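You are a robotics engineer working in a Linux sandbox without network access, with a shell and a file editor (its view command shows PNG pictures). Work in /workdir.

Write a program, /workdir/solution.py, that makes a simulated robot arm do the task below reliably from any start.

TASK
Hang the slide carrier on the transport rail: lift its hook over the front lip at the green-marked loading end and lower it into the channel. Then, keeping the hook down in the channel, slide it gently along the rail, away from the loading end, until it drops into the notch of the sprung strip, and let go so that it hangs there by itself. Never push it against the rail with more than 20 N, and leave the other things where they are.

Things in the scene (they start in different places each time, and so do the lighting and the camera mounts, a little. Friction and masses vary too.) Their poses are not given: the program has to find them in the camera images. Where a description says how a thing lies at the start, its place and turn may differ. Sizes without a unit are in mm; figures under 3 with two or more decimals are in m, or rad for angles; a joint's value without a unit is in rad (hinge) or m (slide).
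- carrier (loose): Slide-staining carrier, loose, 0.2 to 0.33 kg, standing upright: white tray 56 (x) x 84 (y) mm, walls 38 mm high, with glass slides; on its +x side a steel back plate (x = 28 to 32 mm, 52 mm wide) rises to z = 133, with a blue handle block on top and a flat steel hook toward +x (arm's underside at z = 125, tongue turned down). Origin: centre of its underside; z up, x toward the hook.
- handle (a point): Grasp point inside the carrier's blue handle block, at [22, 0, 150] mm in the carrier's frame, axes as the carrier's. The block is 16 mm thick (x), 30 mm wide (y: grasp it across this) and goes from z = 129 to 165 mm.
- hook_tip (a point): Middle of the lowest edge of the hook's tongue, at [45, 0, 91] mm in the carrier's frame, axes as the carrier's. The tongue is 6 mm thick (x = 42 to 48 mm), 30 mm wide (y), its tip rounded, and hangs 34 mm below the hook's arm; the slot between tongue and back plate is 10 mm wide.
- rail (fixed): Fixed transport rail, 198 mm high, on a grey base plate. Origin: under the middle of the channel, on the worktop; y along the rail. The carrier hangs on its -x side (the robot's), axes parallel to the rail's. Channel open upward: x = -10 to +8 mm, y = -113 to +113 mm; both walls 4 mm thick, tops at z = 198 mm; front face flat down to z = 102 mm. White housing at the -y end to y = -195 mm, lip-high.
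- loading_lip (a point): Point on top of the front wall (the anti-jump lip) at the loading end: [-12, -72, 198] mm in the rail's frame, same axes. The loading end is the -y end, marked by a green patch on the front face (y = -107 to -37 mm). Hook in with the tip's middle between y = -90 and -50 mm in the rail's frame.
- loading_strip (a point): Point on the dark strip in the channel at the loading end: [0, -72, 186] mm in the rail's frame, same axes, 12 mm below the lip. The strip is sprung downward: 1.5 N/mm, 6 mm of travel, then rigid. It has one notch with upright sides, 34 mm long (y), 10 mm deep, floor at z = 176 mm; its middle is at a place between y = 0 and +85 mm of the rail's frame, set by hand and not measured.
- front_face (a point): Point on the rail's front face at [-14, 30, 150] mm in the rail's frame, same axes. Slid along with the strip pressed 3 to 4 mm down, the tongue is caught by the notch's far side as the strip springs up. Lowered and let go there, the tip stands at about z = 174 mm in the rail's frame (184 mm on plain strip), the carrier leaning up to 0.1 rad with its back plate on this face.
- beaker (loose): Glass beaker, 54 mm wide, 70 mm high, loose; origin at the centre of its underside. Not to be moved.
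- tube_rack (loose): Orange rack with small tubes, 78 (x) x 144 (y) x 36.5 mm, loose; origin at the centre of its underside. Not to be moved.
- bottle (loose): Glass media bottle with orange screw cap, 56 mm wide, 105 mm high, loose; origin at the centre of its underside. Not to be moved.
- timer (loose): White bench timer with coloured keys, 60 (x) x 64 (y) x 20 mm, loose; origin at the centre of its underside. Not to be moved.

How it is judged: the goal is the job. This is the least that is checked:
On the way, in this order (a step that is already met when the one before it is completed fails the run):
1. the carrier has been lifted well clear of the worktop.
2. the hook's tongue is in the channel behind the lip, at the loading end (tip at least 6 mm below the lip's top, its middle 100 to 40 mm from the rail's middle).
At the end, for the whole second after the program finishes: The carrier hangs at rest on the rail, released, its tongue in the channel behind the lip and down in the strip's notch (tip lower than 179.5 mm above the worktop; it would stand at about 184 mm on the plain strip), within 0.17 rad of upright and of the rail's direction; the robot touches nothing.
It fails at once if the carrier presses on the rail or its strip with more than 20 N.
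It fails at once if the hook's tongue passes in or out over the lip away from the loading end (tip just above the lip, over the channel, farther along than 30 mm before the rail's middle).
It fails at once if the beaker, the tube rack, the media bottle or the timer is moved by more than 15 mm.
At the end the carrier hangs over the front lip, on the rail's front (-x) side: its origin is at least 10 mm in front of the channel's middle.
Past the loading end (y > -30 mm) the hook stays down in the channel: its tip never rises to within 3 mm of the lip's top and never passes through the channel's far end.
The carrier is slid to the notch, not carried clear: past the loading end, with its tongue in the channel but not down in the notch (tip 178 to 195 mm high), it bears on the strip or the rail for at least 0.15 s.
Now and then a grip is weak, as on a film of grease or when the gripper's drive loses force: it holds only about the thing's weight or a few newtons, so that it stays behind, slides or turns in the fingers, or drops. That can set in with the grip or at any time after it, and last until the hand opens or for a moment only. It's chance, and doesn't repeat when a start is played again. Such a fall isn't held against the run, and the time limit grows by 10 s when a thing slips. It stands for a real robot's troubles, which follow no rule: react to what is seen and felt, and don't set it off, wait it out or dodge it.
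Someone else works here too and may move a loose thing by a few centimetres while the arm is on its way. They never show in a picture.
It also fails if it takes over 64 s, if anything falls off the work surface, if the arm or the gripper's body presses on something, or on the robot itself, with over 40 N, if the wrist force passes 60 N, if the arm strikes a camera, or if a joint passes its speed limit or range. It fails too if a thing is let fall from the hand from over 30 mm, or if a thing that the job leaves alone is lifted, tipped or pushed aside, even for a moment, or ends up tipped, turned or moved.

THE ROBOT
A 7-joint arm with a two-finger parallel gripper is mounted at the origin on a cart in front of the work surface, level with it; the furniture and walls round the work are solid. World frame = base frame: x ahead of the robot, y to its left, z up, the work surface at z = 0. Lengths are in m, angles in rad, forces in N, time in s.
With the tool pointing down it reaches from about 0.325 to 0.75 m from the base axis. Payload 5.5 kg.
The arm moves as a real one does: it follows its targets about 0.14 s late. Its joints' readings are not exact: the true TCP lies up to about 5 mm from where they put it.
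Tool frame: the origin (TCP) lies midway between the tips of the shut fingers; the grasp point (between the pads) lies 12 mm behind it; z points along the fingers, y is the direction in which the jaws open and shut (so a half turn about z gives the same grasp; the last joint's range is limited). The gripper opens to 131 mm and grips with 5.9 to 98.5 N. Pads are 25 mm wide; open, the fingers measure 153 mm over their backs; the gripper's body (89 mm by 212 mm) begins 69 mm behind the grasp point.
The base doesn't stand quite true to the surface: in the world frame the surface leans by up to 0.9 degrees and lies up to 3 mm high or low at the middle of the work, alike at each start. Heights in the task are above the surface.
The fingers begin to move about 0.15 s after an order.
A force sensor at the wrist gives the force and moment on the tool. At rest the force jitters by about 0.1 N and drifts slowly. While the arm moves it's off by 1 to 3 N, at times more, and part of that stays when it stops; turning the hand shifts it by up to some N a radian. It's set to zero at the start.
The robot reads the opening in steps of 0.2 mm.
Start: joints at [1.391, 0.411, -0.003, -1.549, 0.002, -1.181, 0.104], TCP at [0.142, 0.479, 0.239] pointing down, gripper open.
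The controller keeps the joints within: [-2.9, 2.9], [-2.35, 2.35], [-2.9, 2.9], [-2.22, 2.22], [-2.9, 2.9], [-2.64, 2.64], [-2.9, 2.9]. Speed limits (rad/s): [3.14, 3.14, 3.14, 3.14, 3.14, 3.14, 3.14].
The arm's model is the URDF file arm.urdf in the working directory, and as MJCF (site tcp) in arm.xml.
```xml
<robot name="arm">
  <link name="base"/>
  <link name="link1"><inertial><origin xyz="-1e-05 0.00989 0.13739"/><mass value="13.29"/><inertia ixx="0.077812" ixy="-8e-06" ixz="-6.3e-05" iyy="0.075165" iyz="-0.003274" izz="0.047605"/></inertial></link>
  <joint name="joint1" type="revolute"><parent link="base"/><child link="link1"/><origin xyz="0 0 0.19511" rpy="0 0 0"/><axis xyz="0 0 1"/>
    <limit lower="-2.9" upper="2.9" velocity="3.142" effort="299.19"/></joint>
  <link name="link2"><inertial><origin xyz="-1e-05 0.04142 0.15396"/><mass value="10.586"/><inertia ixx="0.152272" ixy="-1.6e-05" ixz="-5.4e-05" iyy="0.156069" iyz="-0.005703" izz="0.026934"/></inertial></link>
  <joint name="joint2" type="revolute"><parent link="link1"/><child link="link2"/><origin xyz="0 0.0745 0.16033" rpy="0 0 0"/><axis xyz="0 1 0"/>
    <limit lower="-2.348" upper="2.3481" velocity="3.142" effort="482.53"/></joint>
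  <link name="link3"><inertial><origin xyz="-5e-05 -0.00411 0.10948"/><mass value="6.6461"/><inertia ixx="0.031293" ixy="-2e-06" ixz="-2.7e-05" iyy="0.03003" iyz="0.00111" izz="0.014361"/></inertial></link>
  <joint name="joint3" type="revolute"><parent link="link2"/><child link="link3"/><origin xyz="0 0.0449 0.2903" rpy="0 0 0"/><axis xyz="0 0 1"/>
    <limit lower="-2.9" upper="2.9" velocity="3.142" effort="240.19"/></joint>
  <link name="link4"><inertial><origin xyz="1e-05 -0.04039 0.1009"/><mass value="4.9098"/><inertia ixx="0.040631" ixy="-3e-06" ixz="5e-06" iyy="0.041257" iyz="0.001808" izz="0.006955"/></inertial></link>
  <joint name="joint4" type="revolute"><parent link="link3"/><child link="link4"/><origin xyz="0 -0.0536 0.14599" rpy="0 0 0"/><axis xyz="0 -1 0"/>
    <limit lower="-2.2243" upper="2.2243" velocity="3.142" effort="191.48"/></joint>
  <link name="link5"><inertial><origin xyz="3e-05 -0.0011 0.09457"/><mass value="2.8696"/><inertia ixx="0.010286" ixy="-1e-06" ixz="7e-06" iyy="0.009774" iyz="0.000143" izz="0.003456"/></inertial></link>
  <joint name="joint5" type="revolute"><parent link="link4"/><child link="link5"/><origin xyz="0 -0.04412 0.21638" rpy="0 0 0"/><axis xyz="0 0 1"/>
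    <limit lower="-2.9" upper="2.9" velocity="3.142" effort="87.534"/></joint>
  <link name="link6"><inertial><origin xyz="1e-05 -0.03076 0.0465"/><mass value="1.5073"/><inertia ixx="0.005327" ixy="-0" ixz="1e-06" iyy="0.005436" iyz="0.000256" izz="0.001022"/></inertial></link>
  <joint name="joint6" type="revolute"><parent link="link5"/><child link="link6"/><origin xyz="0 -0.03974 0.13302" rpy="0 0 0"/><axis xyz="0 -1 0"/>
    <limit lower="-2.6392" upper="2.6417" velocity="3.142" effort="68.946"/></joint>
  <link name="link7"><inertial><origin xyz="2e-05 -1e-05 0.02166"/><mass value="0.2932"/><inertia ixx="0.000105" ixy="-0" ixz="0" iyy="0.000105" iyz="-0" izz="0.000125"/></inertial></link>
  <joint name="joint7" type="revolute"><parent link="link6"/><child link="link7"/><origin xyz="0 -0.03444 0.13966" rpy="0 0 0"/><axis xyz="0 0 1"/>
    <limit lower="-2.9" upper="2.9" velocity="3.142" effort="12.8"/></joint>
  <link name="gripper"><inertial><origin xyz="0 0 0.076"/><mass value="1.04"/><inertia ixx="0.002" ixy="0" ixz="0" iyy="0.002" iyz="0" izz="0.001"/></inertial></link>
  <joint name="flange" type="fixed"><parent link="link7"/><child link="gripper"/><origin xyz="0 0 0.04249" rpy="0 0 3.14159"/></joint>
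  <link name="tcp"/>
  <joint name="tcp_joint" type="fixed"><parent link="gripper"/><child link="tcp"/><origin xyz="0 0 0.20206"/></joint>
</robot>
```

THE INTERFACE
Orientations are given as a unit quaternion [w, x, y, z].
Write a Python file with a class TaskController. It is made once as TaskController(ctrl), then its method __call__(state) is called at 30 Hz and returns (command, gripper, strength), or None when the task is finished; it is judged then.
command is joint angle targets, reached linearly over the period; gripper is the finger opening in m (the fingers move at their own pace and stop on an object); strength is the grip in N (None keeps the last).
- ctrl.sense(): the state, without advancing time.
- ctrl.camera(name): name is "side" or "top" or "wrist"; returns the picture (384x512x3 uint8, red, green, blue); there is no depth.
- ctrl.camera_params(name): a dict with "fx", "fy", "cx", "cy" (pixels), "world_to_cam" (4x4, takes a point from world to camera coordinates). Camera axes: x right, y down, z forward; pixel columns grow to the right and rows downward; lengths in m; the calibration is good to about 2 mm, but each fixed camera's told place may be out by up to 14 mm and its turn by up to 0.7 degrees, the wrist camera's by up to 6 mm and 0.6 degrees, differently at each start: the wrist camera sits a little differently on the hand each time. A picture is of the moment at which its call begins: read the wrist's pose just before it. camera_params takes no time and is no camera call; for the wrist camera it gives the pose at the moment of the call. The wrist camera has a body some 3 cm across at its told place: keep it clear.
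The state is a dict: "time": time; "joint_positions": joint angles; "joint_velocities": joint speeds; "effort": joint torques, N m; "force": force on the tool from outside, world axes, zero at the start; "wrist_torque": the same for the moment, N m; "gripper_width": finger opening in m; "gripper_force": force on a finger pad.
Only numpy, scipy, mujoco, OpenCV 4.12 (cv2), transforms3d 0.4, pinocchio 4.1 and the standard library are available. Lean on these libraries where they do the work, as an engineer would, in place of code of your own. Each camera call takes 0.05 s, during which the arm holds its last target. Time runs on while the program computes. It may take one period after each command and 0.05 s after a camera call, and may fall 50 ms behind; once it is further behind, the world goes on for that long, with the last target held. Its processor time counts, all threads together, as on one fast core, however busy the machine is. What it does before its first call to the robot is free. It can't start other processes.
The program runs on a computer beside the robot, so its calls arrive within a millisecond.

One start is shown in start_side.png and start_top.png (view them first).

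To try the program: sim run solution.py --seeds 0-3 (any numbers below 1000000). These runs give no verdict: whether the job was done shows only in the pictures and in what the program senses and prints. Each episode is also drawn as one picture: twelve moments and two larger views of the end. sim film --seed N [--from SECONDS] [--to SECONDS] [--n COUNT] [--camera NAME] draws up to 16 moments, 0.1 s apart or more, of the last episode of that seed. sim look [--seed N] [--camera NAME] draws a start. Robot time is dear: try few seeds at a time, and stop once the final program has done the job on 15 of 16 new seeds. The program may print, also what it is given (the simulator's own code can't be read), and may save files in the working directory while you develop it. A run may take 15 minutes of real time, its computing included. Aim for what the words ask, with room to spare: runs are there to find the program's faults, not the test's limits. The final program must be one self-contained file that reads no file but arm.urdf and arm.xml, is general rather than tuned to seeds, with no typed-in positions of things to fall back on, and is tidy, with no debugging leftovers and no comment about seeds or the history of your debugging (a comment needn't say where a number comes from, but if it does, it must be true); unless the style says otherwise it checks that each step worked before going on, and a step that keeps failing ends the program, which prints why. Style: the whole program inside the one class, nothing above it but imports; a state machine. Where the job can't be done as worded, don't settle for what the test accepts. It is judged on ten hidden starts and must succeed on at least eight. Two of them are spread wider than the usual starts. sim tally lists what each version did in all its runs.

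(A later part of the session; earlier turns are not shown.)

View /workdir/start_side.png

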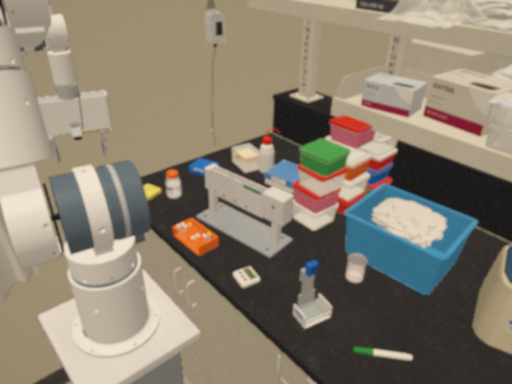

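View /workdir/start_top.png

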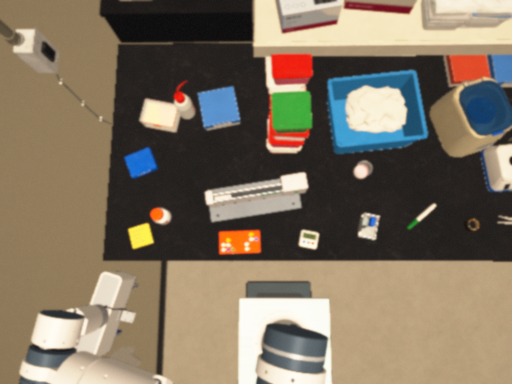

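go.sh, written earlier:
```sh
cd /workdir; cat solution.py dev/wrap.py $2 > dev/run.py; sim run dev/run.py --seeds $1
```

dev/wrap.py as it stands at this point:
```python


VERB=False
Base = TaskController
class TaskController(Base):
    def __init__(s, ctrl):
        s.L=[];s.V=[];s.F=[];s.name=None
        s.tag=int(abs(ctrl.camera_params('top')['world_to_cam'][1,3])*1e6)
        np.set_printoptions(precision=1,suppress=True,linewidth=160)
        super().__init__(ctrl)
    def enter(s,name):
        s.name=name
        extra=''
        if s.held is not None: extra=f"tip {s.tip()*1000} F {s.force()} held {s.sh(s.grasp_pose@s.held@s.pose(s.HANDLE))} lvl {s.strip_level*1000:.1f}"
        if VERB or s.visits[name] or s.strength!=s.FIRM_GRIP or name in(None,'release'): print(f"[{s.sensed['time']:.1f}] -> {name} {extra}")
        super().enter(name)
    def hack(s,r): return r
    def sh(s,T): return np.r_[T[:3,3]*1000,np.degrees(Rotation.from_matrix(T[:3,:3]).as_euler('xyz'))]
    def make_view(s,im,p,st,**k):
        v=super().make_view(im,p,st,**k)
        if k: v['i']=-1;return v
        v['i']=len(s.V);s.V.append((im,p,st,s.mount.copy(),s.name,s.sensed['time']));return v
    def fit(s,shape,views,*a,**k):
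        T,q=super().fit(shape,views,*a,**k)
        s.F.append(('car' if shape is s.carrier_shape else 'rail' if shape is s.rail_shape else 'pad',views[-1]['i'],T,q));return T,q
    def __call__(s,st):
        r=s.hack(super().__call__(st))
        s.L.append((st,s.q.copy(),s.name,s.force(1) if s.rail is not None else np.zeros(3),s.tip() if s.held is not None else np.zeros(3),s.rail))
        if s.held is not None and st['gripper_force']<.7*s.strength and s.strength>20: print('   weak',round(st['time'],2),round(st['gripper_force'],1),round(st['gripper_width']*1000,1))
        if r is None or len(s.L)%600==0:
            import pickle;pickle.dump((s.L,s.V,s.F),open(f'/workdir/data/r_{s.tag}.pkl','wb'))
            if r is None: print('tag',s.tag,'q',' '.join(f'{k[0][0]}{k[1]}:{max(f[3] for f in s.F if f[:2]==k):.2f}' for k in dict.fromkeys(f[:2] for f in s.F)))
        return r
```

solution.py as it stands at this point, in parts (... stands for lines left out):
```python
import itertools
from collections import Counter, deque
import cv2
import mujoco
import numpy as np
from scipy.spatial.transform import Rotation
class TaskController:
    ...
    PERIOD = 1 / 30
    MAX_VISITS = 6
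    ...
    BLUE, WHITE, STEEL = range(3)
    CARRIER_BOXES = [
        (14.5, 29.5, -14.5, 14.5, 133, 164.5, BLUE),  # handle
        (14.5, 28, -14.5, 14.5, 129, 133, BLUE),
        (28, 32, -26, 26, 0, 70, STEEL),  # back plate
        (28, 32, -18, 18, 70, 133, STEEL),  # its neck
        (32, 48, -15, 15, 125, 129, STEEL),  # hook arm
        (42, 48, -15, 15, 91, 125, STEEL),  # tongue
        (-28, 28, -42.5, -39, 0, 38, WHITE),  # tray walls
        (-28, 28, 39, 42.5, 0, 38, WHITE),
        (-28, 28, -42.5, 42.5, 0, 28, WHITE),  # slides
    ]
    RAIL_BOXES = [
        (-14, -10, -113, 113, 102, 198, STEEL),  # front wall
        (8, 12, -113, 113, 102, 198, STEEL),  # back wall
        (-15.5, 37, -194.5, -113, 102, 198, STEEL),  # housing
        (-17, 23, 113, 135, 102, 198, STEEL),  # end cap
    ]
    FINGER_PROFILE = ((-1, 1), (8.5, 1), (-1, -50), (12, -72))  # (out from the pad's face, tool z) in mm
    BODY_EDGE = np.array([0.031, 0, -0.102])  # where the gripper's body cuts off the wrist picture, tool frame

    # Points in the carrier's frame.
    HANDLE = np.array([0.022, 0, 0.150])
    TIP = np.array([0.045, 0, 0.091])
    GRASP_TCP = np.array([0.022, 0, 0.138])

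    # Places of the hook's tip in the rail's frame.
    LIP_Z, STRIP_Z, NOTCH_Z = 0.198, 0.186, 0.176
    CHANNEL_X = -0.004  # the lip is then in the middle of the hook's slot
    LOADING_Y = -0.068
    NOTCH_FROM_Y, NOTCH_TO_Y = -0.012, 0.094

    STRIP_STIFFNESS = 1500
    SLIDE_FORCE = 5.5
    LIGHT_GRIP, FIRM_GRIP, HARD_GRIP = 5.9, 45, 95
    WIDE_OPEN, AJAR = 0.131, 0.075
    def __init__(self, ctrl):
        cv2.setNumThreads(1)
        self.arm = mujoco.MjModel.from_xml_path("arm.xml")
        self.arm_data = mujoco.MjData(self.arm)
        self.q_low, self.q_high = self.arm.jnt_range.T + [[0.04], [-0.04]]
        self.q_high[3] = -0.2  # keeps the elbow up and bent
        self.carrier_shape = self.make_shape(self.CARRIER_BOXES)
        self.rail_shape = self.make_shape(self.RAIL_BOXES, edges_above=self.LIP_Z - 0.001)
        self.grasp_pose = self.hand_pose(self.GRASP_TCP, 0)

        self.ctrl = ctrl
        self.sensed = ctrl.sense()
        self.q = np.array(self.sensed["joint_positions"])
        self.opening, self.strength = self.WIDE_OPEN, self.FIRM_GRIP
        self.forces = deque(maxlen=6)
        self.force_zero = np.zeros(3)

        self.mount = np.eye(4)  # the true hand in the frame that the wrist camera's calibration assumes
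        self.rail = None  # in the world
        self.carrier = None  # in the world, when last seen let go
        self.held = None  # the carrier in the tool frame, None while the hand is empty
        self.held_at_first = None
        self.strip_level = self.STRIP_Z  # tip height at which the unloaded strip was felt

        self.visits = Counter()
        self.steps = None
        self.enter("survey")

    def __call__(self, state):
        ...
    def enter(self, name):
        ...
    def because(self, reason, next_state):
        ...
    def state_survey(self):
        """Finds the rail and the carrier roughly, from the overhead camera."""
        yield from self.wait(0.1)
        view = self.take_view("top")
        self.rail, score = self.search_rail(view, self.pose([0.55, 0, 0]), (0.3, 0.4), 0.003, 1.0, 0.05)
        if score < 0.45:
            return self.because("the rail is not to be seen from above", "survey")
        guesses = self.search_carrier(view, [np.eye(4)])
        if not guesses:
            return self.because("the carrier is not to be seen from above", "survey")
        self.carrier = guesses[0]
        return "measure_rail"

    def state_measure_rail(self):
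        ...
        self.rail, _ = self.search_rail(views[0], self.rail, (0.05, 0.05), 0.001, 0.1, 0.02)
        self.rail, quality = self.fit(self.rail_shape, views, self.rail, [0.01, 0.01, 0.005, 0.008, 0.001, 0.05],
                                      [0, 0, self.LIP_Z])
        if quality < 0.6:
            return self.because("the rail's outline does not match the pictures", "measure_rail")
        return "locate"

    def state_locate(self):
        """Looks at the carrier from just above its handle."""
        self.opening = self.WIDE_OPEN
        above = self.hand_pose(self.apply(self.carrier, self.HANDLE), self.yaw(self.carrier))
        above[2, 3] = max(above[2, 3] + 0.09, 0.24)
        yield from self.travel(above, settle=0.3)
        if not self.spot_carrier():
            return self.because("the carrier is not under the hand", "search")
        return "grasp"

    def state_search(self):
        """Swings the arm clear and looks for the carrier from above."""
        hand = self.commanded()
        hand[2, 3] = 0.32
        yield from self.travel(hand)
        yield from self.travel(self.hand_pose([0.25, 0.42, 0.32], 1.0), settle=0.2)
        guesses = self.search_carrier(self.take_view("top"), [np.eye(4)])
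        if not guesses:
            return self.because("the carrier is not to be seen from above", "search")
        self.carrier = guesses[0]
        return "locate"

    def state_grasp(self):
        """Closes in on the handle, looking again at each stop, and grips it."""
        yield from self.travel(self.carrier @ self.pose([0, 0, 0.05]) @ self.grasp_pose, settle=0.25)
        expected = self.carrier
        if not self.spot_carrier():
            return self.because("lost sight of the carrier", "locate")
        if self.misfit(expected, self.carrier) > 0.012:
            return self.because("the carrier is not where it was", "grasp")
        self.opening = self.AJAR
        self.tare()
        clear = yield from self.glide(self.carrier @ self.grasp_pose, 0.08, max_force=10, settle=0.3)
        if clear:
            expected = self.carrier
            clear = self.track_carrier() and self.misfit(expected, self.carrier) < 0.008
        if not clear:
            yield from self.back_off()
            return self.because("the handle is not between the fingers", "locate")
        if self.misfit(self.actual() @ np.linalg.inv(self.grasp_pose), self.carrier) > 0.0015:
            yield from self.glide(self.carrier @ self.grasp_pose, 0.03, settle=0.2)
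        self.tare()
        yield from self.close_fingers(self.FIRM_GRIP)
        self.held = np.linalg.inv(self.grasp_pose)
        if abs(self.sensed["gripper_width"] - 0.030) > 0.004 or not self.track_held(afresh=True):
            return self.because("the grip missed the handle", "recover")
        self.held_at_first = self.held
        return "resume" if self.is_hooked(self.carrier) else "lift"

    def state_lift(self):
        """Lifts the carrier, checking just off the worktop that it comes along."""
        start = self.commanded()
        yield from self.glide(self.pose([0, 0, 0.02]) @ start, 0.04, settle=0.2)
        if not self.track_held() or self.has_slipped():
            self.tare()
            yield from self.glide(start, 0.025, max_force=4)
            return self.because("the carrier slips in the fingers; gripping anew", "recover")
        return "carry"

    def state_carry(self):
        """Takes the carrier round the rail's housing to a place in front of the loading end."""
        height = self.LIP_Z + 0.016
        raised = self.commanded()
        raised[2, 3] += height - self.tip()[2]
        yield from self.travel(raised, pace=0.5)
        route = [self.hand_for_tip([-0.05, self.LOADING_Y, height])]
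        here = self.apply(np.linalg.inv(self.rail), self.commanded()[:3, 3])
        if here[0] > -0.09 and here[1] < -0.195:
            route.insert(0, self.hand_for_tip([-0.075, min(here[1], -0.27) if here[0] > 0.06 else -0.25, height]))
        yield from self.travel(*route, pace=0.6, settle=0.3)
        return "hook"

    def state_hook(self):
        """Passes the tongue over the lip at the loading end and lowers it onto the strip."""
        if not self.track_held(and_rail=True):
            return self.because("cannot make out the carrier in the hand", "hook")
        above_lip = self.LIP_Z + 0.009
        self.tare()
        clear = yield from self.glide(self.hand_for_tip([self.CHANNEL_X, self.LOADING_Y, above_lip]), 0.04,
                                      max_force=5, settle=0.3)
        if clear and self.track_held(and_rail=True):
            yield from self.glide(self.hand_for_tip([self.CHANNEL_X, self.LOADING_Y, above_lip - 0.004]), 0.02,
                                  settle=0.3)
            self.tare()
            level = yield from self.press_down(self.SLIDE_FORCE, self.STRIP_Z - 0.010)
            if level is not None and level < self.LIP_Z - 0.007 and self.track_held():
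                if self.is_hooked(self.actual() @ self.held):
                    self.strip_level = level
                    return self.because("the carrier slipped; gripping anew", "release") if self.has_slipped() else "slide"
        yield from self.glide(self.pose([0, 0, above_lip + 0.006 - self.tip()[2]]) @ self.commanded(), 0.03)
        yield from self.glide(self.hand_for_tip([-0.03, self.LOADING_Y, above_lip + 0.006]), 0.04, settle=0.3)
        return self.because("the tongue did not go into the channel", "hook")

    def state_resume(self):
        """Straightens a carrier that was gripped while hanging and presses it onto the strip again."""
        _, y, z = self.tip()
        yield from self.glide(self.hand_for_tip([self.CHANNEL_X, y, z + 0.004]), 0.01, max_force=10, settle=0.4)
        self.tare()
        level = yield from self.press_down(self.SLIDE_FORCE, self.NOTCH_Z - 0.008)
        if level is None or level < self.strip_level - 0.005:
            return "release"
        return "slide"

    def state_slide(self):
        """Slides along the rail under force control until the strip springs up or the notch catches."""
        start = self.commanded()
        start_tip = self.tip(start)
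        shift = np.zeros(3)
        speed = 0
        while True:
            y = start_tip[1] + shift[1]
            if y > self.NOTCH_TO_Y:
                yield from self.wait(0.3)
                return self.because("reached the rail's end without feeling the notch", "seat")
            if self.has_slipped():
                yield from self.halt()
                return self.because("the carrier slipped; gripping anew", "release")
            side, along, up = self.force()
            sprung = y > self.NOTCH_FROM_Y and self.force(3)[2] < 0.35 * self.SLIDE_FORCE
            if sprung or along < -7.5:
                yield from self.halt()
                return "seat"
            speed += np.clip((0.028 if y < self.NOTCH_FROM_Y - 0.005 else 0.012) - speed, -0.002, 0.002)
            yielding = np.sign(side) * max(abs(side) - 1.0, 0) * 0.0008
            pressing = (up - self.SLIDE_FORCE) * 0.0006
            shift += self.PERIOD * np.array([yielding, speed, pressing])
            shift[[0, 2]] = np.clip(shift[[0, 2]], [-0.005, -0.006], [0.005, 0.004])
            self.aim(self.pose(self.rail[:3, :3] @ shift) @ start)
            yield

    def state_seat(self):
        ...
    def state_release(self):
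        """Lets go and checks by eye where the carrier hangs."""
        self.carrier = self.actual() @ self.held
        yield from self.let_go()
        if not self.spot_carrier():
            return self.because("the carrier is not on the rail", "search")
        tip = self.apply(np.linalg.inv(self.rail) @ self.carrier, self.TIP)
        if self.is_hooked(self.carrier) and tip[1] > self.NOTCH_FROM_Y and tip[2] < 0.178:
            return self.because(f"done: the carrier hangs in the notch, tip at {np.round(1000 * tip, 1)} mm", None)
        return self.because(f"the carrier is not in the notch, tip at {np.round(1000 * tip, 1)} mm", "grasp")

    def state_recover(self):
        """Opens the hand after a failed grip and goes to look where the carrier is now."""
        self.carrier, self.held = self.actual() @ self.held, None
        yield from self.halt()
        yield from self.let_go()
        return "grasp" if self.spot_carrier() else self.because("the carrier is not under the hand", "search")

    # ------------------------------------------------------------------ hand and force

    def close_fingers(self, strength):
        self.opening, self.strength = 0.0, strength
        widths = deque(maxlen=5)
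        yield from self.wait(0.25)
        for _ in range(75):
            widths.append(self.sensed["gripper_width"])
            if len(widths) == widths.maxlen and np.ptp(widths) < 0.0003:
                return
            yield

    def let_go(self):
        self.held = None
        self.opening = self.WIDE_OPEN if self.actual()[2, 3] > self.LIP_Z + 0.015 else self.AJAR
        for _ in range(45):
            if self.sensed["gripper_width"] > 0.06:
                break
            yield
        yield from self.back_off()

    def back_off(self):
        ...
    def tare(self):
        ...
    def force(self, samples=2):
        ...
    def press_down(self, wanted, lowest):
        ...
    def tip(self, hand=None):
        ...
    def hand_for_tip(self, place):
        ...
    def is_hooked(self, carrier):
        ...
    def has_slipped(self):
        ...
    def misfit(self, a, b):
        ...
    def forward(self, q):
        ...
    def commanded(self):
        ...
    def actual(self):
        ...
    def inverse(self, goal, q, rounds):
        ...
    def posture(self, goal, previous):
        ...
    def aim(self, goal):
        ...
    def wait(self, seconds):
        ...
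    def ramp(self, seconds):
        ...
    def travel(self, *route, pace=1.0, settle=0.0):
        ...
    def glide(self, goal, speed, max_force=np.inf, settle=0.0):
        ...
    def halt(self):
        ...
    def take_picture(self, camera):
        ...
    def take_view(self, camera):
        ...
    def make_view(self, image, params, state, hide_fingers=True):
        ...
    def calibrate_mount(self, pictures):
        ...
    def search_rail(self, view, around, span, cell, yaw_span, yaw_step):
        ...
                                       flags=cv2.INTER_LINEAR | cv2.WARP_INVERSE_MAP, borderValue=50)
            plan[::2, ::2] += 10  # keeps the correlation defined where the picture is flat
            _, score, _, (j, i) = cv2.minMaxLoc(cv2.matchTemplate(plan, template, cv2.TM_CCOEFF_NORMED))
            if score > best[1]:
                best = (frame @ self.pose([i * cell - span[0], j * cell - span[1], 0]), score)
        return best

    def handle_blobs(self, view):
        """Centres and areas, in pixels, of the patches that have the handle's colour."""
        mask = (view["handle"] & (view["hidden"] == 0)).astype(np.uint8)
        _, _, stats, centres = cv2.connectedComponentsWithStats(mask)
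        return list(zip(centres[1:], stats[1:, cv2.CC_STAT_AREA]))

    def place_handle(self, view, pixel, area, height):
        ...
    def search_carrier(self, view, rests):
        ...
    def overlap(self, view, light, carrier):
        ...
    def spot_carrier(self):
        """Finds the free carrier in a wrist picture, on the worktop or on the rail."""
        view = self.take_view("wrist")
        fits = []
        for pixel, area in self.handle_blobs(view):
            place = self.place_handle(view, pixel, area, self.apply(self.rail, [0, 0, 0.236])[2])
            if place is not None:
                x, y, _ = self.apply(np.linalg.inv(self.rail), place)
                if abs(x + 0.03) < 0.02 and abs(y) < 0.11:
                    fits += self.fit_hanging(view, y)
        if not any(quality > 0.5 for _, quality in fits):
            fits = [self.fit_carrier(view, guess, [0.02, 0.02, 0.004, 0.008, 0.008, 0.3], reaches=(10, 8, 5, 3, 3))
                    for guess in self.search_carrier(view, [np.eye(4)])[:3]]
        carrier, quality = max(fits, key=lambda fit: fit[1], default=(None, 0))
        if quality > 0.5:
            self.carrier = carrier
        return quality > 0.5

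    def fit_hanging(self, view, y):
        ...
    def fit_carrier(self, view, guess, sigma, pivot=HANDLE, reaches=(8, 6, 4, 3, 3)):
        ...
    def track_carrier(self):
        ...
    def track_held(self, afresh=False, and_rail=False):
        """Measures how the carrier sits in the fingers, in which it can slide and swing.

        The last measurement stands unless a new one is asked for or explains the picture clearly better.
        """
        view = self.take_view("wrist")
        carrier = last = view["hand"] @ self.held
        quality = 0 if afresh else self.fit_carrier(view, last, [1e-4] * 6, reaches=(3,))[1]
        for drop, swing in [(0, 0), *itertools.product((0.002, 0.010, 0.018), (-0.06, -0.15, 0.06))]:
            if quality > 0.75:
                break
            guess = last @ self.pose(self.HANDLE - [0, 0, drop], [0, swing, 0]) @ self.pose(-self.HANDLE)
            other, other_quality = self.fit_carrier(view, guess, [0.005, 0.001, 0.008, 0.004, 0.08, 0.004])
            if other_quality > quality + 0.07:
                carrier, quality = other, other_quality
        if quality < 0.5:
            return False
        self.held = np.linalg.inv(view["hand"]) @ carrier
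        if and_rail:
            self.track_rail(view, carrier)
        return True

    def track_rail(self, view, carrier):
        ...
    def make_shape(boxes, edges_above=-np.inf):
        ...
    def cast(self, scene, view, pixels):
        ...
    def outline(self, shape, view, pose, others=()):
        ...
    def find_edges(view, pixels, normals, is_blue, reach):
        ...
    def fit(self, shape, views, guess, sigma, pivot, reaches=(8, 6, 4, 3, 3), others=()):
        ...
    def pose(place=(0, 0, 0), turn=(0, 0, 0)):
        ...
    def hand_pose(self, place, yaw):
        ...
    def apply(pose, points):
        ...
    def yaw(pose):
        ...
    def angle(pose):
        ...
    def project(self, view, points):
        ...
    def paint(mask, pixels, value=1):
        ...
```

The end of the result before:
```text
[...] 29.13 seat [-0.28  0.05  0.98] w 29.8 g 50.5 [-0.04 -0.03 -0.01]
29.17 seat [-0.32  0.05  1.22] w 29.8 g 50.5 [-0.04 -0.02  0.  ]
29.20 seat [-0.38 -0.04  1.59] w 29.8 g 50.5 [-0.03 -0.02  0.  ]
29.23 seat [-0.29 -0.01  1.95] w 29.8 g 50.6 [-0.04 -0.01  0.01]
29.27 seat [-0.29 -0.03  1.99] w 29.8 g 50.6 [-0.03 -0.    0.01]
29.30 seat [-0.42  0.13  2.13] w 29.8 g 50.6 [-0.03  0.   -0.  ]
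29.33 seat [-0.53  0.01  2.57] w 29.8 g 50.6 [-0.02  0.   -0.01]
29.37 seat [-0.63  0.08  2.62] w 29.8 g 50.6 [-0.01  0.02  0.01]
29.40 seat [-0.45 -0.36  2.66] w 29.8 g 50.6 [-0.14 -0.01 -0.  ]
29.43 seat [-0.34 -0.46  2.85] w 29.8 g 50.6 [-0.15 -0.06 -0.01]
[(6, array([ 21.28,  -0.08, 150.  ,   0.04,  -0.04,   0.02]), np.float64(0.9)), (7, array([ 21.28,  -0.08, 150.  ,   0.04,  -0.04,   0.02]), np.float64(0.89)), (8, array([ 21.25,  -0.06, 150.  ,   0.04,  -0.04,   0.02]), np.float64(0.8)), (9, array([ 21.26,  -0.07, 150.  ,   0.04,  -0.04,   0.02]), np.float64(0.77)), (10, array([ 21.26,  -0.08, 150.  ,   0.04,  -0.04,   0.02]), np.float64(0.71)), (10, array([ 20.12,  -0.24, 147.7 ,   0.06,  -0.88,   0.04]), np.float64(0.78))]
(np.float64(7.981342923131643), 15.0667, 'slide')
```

```bash
cd /workdir; cp solution.py dev/v1.py; python3 - <<'E'
s=open('solution.py').read()
def rep(a,b):
    global s
    assert s.count(a)==1,(a,s.count(a));s=s.replace(a,b)
def between(a,b,new):
    global s
    i=s.index(a);j=s.index(b,i);s=s[:i]+new+s[j:]
rep("if quality > 0.75:\n                break","if quality > 0.7:\n                break")
rep("quality + 0.07","quality + 0.1")
rep("    FINGER_PROFILE =","""    HAND_BOXES = [  # in the tool frame
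        (-13, 13, -50, 50, -81, 0, STEEL),  # fingers, ajar
        (-45, 45, -106, 106, -160, -81, STEEL),  # gripper's body
        (-50, 95, -50, 50, -260, -155, STEEL),  # wrist and camera
    ]
    FINGER_PROFILE =""")
rep("""
    # Places of the hook's tip""","""    MIDDLE = np.array([0.01, 0, 0.08])

    # Turns that lay the carrier on its back, its hook and its two sides.
    TOPPLED = ([0, -1.88, 0], [0, 1.40, 0], [1.78, 0, 0], [-1.78, 0, 0])

    # Places of the hook's tip""")
rep("""        self.grasp_pose = self.hand_pose(self.GRASP_TCP, 0)
""","""        self.hand_points = self.make_shape(self.HAND_BOXES)["points"]
        self.grasp_pose = self.hand_pose(self.GRASP_TCP, 0)
        self.upright = [np.eye(4)]
        self.toppled = [self.pose(turn=turn) for turn in self.TOPPLED]
        for rest in self.toppled:
            rest[2, 3] = -self.apply(rest, self.carrier_shape["corners"])[..., 2].min()
""")
rep("""        self.held_at_first = None
""","""        self.held_at_first = None
        self.open_place = None  # a free spot on the worktop
""")
rep("""        guesses = self.search_carrier(view, [np.eye(4)])
        if not guesses:
            return self.because("the carrier is not to be seen from above", "survey")
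        self.carrier = guesses[0]
""","""        guesses = self.search_carrier(view, self.upright)
        if not guesses:
            return self.because("the carrier is not to be seen from above", "survey")
        self.carrier = guesses[0]
        self.open_place = self.search_open_place(view)
""")
between("    def state_locate","    def state_grasp",'''    def state_locate(self):
        """Looks at the carrier from just above its handle or, if it lies, from the robot's side of it."""
        self.opening = self.WIDE_OPEN
        if self.is_toppled():
            x, y, _ = self.apply(self.carrier, self.MIDDLE)
            viewpoint = self.hand_pose([x, y, 0.26], np.arctan2(y, x)) @ self.pose([-0.08, 0, 0], [0, 0.15, 0])
        else:
            x, y, z = self.apply(self.carrier, self.HANDLE)
            viewpoint = self.hand_pose([x, y, max(z + 0.07, 0.24)], self.yaw(self.carrier))
        yield from self.travel(viewpoint, settle=0.3)
        if not self.spot_carrier():
            return self.because("the carrier is not under the hand", "search")
        return "stand_up" if self.is_toppled() else "grasp"

    def state_search(self):
        """Swings the arm clear and looks for the carrier from above."""
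        hand = self.commanded()
        hand[2, 3] = 0.32
        yield from self.travel(hand, self.hand_pose([0.25, 0.42, 0.32], 1.0), settle=0.2)
        guesses = self.search_carrier(self.take_view("top"), self.upright + self.toppled)
        if not guesses:
            return self.because("the carrier is not to be seen from above", "search")
        self.carrier = guesses[0]
        return "locate"

''')
rep('''        if not self.spot_carrier():
            return self.because("lost sight of the carrier", "locate")''','''        if not self.spot_carrier() or self.is_toppled():
            return self.because("the carrier no longer stands under the hand", "locate")''')
rep('''        if not self.spot_carrier():
            return self.because("the carrier is not on the rail", "search")''','''        if not self.spot_carrier() or not self.is_hooked(self.carrier):
            return self.because("the carrier is not on the rail", "locate")''')
rep("if self.is_hooked(self.carrier) and tip[1] >","if tip[1] >")
between('''        return "grasp" if self.spot_carrier() else''',"    # ------------------------------------------------------------------ hand and force",'''        if not self.spot_carrier():
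            return self.because("the carrier is not under the hand", "search")
        return "locate" if self.is_toppled() else "grasp"

    def state_stand_up(self):
        """Lifts a toppled carrier by its handle in a light grip, so that it swings upright, and sets it down."""
        down = self.underside()
        grip = self.choose_grip(self.HANDLE, np.cross(down, [0, 0, 1]))
        if grip is None:
            return self.because("the toppled carrier's handle is out of reach", "fetch")
        if not (yield from self.pick(grip, self.LIGHT_GRIP)):
            return self.because("missed the toppled carrier's handle", "locate")
        facing = np.sign(grip[:3, 0] @ self.carrier[:3, 2])  # +1 if the camera is on the side away from the tray
        yield from self.glide(self.hand_pose([*grip[:2, 3], 0.21], self.yaw(grip)), 0.11, max_force=20)
        # Leaning the hand takes out the slant at which friction in the pads has stopped the swing.
        yaw = np.arctan2(self.open_place[1], self.open_place[0]) + facing * np.pi / 2
        above = self.hand_pose([*self.open_place, 0.175], yaw) @ self.pose(turn=[0, facing * 0.5, 0])
        yield from self.travel(*self.detour(above, 0.36), pace=0.9, settle=0.3)
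        self.tare()
        yield from self.glide(self.pose([0, 0, -0.075]) @ above, 0.04, max_force=2.5)
        yield from self.let_go()
        self.carrier = self.pose([*self.open_place, 0], [0, 0, self.yaw(above)])
        self.spot_carrier()
        return "locate"

    def state_fetch(self):
        """Takes a carrier that has toppled close to the rail by its tray and lays it in the open."""
        down = self.underside()
        grip = self.choose_grip([0, 0, 0.019] - down * [0.014, 0.028, 0], np.array([0, 0, 1]))
        if grip is None:
            return self.because("giving up: the carrier has toppled where the hand cannot get at it", None)
        if not (yield from self.pick(grip, self.FIRM_GRIP)):
            return self.because("missed the toppled carrier's tray", "locate")
        corners = self.apply(np.linalg.inv(self.rail) @ self.carrier, self.carrier_shape["corners"])
        pull = np.clip(corners[..., 0].max() + 0.025, 0, 0.1)
        if pull > 0:
            yield from self.glide(self.pose([0, 0, 0.012] - pull * self.rail[:3, 0]) @ grip, 0.06, max_force=15)
        shift = self.pose([*(self.open_place - self.apply(self.carrier, self.MIDDLE)[:2]), 0])
        yield from self.travel(*self.detour(self.pose([0, 0, 0.01]) @ shift @ grip, grip[2, 3] + 0.22), settle=0.2)
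        self.tare()
        yield from self.glide(self.pose([0, 0, -0.012]) @ shift @ grip, 0.035, max_force=2.5)
        yield from self.let_go(rise=0.1)
        self.carrier = shift @ self.carrier
        return "stand_up" if self.spot_carrier() and self.is_toppled() else "locate"

    # ------------------------------------------------------------------ handling a toppled carrier

    def is_toppled(self):
        return self.carrier[2, 2] < 0.7

    def underside(self):
        """The direction, in its own frame, of the toppled carrier's side that faces the worktop."""
        axis = np.abs(self.carrier[2, :2]).argmax()
        return -np.sign(self.carrier[2, axis]) * np.eye(3)[axis]

    def choose_grip(self, point, jaws):
        """A hand pose that takes the toppled carrier at a point, across a direction, clear of the rail; or None."""
        down = self.underside()
        options = []
        for lean, side in itertools.product((0, 0.25, -0.25, 0.5, -0.5), (1, -1)):
            grip = self.pose(point)
            grip[:3, :3] = np.c_[np.cross(side * jaws, down), side * jaws, down]
            grip = self.carrier @ grip @ self.pose(turn=[0, lean, 0]) @ self.pose([0, 0, 0.012])
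            grip[2, 3] = max(grip[2, 3], self.rail[2, 3] + 0.008)
            swept = [self.apply(np.linalg.inv(self.rail) @ grip, self.hand_points - [0, 0, back])
                     for back in (0, 0.04, 0.08, 0.12, 0.16)]
            inside = (np.array(swept) > [-0.023, -0.205, -1]) & (np.array(swept) < [0.045, 0.143, 0.206])
            if grip[2, 2] < -0.8 and not inside.all(-1).any():
                q = self.posture(grip, self.q)
                if np.allclose(self.forward(q), grip, atol=0.002) and abs(q[6]) < 2.75 and q[3] > -2.1:
                    options.append((grip[2, 2] + 0.03 * abs(q[6] - self.q[6]), grip))
        return min(options, key=lambda option: option[0], default=(0, None))[1]

    def pick(self, grip, strength):
        """Goes to a grip along the fingers and closes them; returns whether they hold something."""
        self.opening = self.AJAR
        height = max(grip[2, 3] + 0.05, min(self.commanded()[2, 3], 0.22))
        yield from self.travel(grip @ self.pose([0, 0, (height - grip[2, 3]) / grip[2, 2]]))
        self.tare()
        clear = yield from self.glide(grip @ self.pose([0, 0, -0.02]), 0.17, max_force=15)
        if clear:
            yield from self.glide(grip, 0.04, max_force=10, settle=0.1)
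            yield from self.close_fingers(strength)
        if clear and self.sensed["gripper_width"] > 0.012:
            return True
        yield from self.let_go(rise=0.2)
        return False

    def detour(self, goal, height):
        """A route to a hand pose that crosses at the given height, unless the way is short."""
        up, across = self.commanded(), goal.copy()
        if np.linalg.norm(goal[:2, 3] - up[:2, 3]) < 0.1:
            return [goal]
        up[2, 3] = across[2, 3] = height
        return [up, across, goal]

''')
between("    def let_go","    def tare",'''    def let_go(self, rise=0.055):
        self.held, self.opening = None, self.AJAR
        for _ in range(45):
            if self.sensed["gripper_width"] > 0.06:
                break
            yield
        yield from self.back_off(rise)

    def back_off(self, rise=0.055):
        """Draws the hand back along its fingers and opens it wide."""
        yield from self.travel(self.commanded() @ self.pose([0, 0, -rise]))
        self.opening = self.WIDE_OPEN
        yield from self.wait(0.35)

''')
rep("    def handle_blobs",'''    def search_open_place(self, view):
        """The spot within easy reach that is farthest from the rail and from all things but the carrier."""
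        taken = ((view["grey"] > np.percentile(view["grey"], 25) + 35) | (view["blue"] > 40)).astype(np.uint8)
        self.paint(taken, self.project(view, self.apply(self.carrier, 1.15 * self.carrier_shape["corners"].reshape(-1, 3))), 0)
        distance = cv2.distanceTransform(1 - cv2.morphologyEx(taken, cv2.MORPH_OPEN, np.ones((3, 3))), cv2.DIST_L2, 5)
        spots = np.array([[radius * np.cos(bearing), radius * np.sin(bearing), 0]
                          for radius in np.arange(0.45, 0.63, 0.02) for bearing in np.arange(-0.9, 0, 0.03)])
        column, row = np.clip(self.project(view, spots), 0, np.array(taken.shape[::-1]) - 1).astype(int).T
        room = distance[row, column] * self.apply(view["from_world"], spots)[:, 2] / view["lens"][0, 0]
        from_rail = np.linalg.norm(spots - self.apply(self.rail, [0, -0.195, 0]), axis=1)
        return spots[np.minimum(room, from_rail - 0.09).argmax(), :2]

    def handle_blobs''')
between('''        if not any(quality > 0.5 for _, quality in fits):''','''        carrier, quality = max(fits''','''        if not any(quality > 0.65 for _, quality in fits):
            fits += [self.fit_carrier(view, guess, [0.02, 0.02, 0.004, 0.008, 0.008, 0.3], reaches=(10, 8, 5, 3, 3))
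                     for guess in self.search_carrier(view, self.upright)[:3]]
        if not any(quality > 0.65 for _, quality in fits):
            fits += [self.fit_carrier(view, guess, [0.006, 0.006, 0.006, 0.08, 0.08, 0.08], reaches=(12, 9, 7, 5, 3, 3))
                     for rest in self.toppled for guess in self.search_carrier(view, [rest])[:2]]
''')
rep("on the worktop or on the rail.","standing, toppled or on the rail.")
rep("else 0.012) - speed","else 0.015) - speed")
open('solution.py','w').write(s)
E
sed -i "s/STOP=True/STOP=False/" dev/drop.py; sed -i "s/VERB=False/VERB=True/; s/st\['gripper_force'\]<.7\*s.strength/0<st['gripper_force']<.7*s.strength/" dev/wrap.py
dev/py "
o=[]
for tag in (532970,519585,539538,501878,547248,524324,532367,524443,537172):
  L,V,F=load(tag) if tag not in (0,) else 0
  if not V: continue
  v=s.make_view(*V[0][:3]);s.rail=L[-1][5];s.carrier=s.search_carrier(v,s.upright)[0];p=s.search_open_place(v);im=V[0][0].copy();c=s.project(v,np.r_[p,0]);cv2.circle(im,tuple(c.astype(int)),24,(0,255,0));o.append(im[100:290,150:450]);print(p)
cv2.imwrite('m0.png',cv2.resize(np.vstack([np.hstack(o[i:i+3]) for i in (0,3,6)]),None,fx=1.5,fy=1.5)[...,::-1])
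"; bash dev/go.sh 8,9 dev/drop.py
```

View /workdir/m0.png

```text
[ 0.44 -0.3 ]
[ 0.43 -0.31]
[ 0.43 -0.28]
[ 0.4  -0.29]
[ 0.44 -0.3 ]
[ 0.44 -0.3 ]
[ 0.48 -0.31]
[ 0.44 -0.3 ]
[ 0.45 -0.29]
seed 8: stopped at 18.27 s: the arm or the gripper's body pressed on something with over 40 N (gripper body/arm wrist3 on box_stack_far_c23) (18.27 s, 0.13 s of it while the program computed)
  peaks (forces smoothed over 0.04 s; joint_speed as a share of its limit): {'wrist_N': 41.89, 'joint_speed': 0.66}; upsets: ['carrier was moved 16 mm at 5.0 s']
  printed:
    [0.0] -> survey 
    [0.1] -> measure_rail 
    [2.6] -> locate 
    [4.4] -> grasp 
      5.2 s: the carrier is not where it was
    [5.2] -> grasp 
    [7.5] -> lift tip [-104.5 -579.6   96.1] F [-0.   0.3 -0.3] held [ 22.6   0.  150.4   0.1   0.1  -0.1] lvl 186.0
    [8.2] -> carry tip [-104.8 -578.8  114.7] F [-0.1 -0.1 -2.3] held [ 22.6   0.  150.4   0.1   0.1  -0.1] lvl 186.0
    DROP at [  -6.8 -291.4  218.2]
     10.7 s: the grip feels weak; squeezing harder
       weak 10.8 0.0 32.4
       weak 10.83 5.1 32.7
       weak 10.87 6.6 33.0
     11.2 s: the carrier has left the fingers
    [11.2] -> recover tip [ -31.8 -107.6  217.5] F [-0.1  1.2 -0.4] held [ 22.6   0.  150.4   0.1   0.1  -0.1] lvl 186.0
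     12.6 s: the carrier is not under the hand
    [12.6] -> search 
    [14.3] -> locate 
    [16.4] -> stand_up 
seed 9: ran (68.66 s, 0.91 s of it while the program computed)
  peaks (forces smoothed over 0.04 s; joint_speed as a share of its limit): {'wrist_N': 11.87, 'joint_speed': 0.67}; upsets: ['carrier was moved 22 mm at 4.7 s']
  printed:
    [0.0] -> survey 
    [0.1] -> measure_rail 
    [2.6] -> locate 
    [4.1] -> grasp 
      4.9 s: the carrier is not where it was
    [4.9] -> grasp 
    [7.1] -> lift tip [ -91.  -477.1   94.2] F [-0.5 -0.2 -0.3] held [ 21.7  -0.  150.6   0.   -0.    0. ] lvl 186.0
    [7.9] -> carry tip [ -91.6 -476.8  113.4] F [-0.3  0.  -3.3] held [ 21.7  -0.  150.6   0.   -0.    0. ] lvl 186.0
    DROP at [ -22.8 -210.3  216.9]
     10.2 s: the grip feels weak; squeezing harder
     10.6 s: the carrier has left the fingers
    [10.6] -> recover tip [-46.7 -73.1 216. ] F [-0.1  0.4 -0.3] held [ 21.7  -0.  150.6   0.   -0.    0. ] lvl 186.0
    [11.9] -> locate 
    [13.3] -> stand_up 
    [25.1] -> locate 
    [27.6] -> stand_up 
    [38.5] -> locate 
    [41.1] -> grasp 
    [43.5] -> lift tip [-102.2 -455.4   92.9] F [-0.3  0.1  0.3] held [ 21.4  -0.  149.9   0.    0.1   0. ] lvl 186.0
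     43.6 s: the grip feels weak; squeezing harder
       weak 43.57 8.7 29.9
       weak 43.6 7.2 29.9
       weak 43.63 6.9 29.9
       weak 43.67 6.8 29.9
       weak 43.7 6.8 29.9
       weak 43.73 6.8 29.9
       weak 43.77 6.8 29.9
       weak 43.8 6.8 29.9
       weak 43.83 6.8 30.1
       weak 43.87 6.8 30.1
       weak 43.9 6.8 30.1
       weak 43.93 6.8 29.9
       weak 43.97 6.8 29.9
       weak 44.0 6.8 29.9
       weak 44.03 6.8 29.9
       weak 44.07 6.8 29.9
       weak 44.1 6.8 29.9
       weak 44.13 6.8 29.9
       weak 44.17 6.8 29.9
       weak 44.2 6.8 29.9
       weak 44.23 6.8 29.9
       weak 44.32 6.8 29.9
       weak 44.35 6.8 29.9
       weak 44.38 6.8 29.9
       weak 44.42 6.8 29.9
       weak 44.45 6.8 29.9
       weak 44.48 6.8 29.9
       weak 44.52 6.8 29.9
       weak 44.55 6.8 29.9
       weak 44.58 6.8 29.9
       weak 44.62 6.8 29.9
       weak 44.65 6.8 29.9
       weak 44.68 6.8 30.1
       weak 44.72 6.8 30.1
       weak 44.75 6.8 30.1
       weak 44.78 6.8 30.1
       weak 44.82 6.7 29.9
       weak 44.85 6.8 29.9
       weak 44.88 6.8 29.9
       weak 44.92 6.8 29.9
       weak 44.95 6.8 29.9
       weak 44.98 6.8 29.9
       weak 45.02 6.8 29.9
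       weak 45.05 6.8 29.9
       weak 45.08 6.8 29.9
     45.1 s: the carrier slips in the fingers; gripping anew
    [45.1] -> recover tip [-101.4 -455.9   74.2] F [ 1.4 -1.1  0.9] held [ 21.1  -0.1 129.9   0.    0.   -0. ] lvl 186.0
    [46.2] -> grasp 
    [48.5] -> lift tip [-101.5 -455.7   92.9] F [-0.7 -0.3  0.8] held [ 21.6   0.  149.9   0.   -0.   -0. ] lvl 186.0
    [49.2] -> carry tip [-101.6 -454.7  112.1] F [-0.   0.1 -3.2] held [ 21.6   0.  149.9   0.   -0.   -0. ] lvl 186.0
    [52.9] -> hook tip [-49.8 -67.8 214.3] F [-0.3 -0.2 -3.2] held [ 21.6   0.  149.9   0.   -0.   -0. ] lvl 186.0
    [57.2] -> slide tip [ -3.7 -68.3 182. ] F [-0.6 -0.7  5.5] held [ 21.6   0.  149.9   0.   -0.   -0. ] lvl 185.5
    [64.4] -> seat tip [ -4.6  59.1 181.1] F [0.1 0.5 0. ] held [ 21.6   0.  149.9   0.   -0.   -0. ] lvl 185.5
    [66.1] -> release tip [ -4.5  59.3 173.5] F [-0.1  0.2  3. ] held [ 21.6   0.  149.9   0.   -0.   -0. ] lvl 185.5
     67.2 s: done: the carrier hangs in the notch, tip at [ -6.1  58.3 170.9] mm
    [67.2] -> None 
    tag 542897 q p-1:0.68 r2:0.93 c3:0.95 c4:0.85 c5:0.84 c6:0.78 c7:0.76 c8:0.76 c9:0.78 c10:0.78 c11:0.87 c12:0.91 c13:0.77 c14:0.93 c15:0.85 c16:0.84 c17:0.86 c18:0.85 c19:0.91 c20:0.92 c21:0.86 c22:0.91 c23:0.91 c24:0.86 r24:0.98 c25:0.82 r25:1.00 c26:0.77 r27:0.95 c27:0.81
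seed 8 drawn, picture: /workdir/pics/film_42_8.png
seed 9 drawn, picture: /workdir/pics/film_42_9.png
2 run
```

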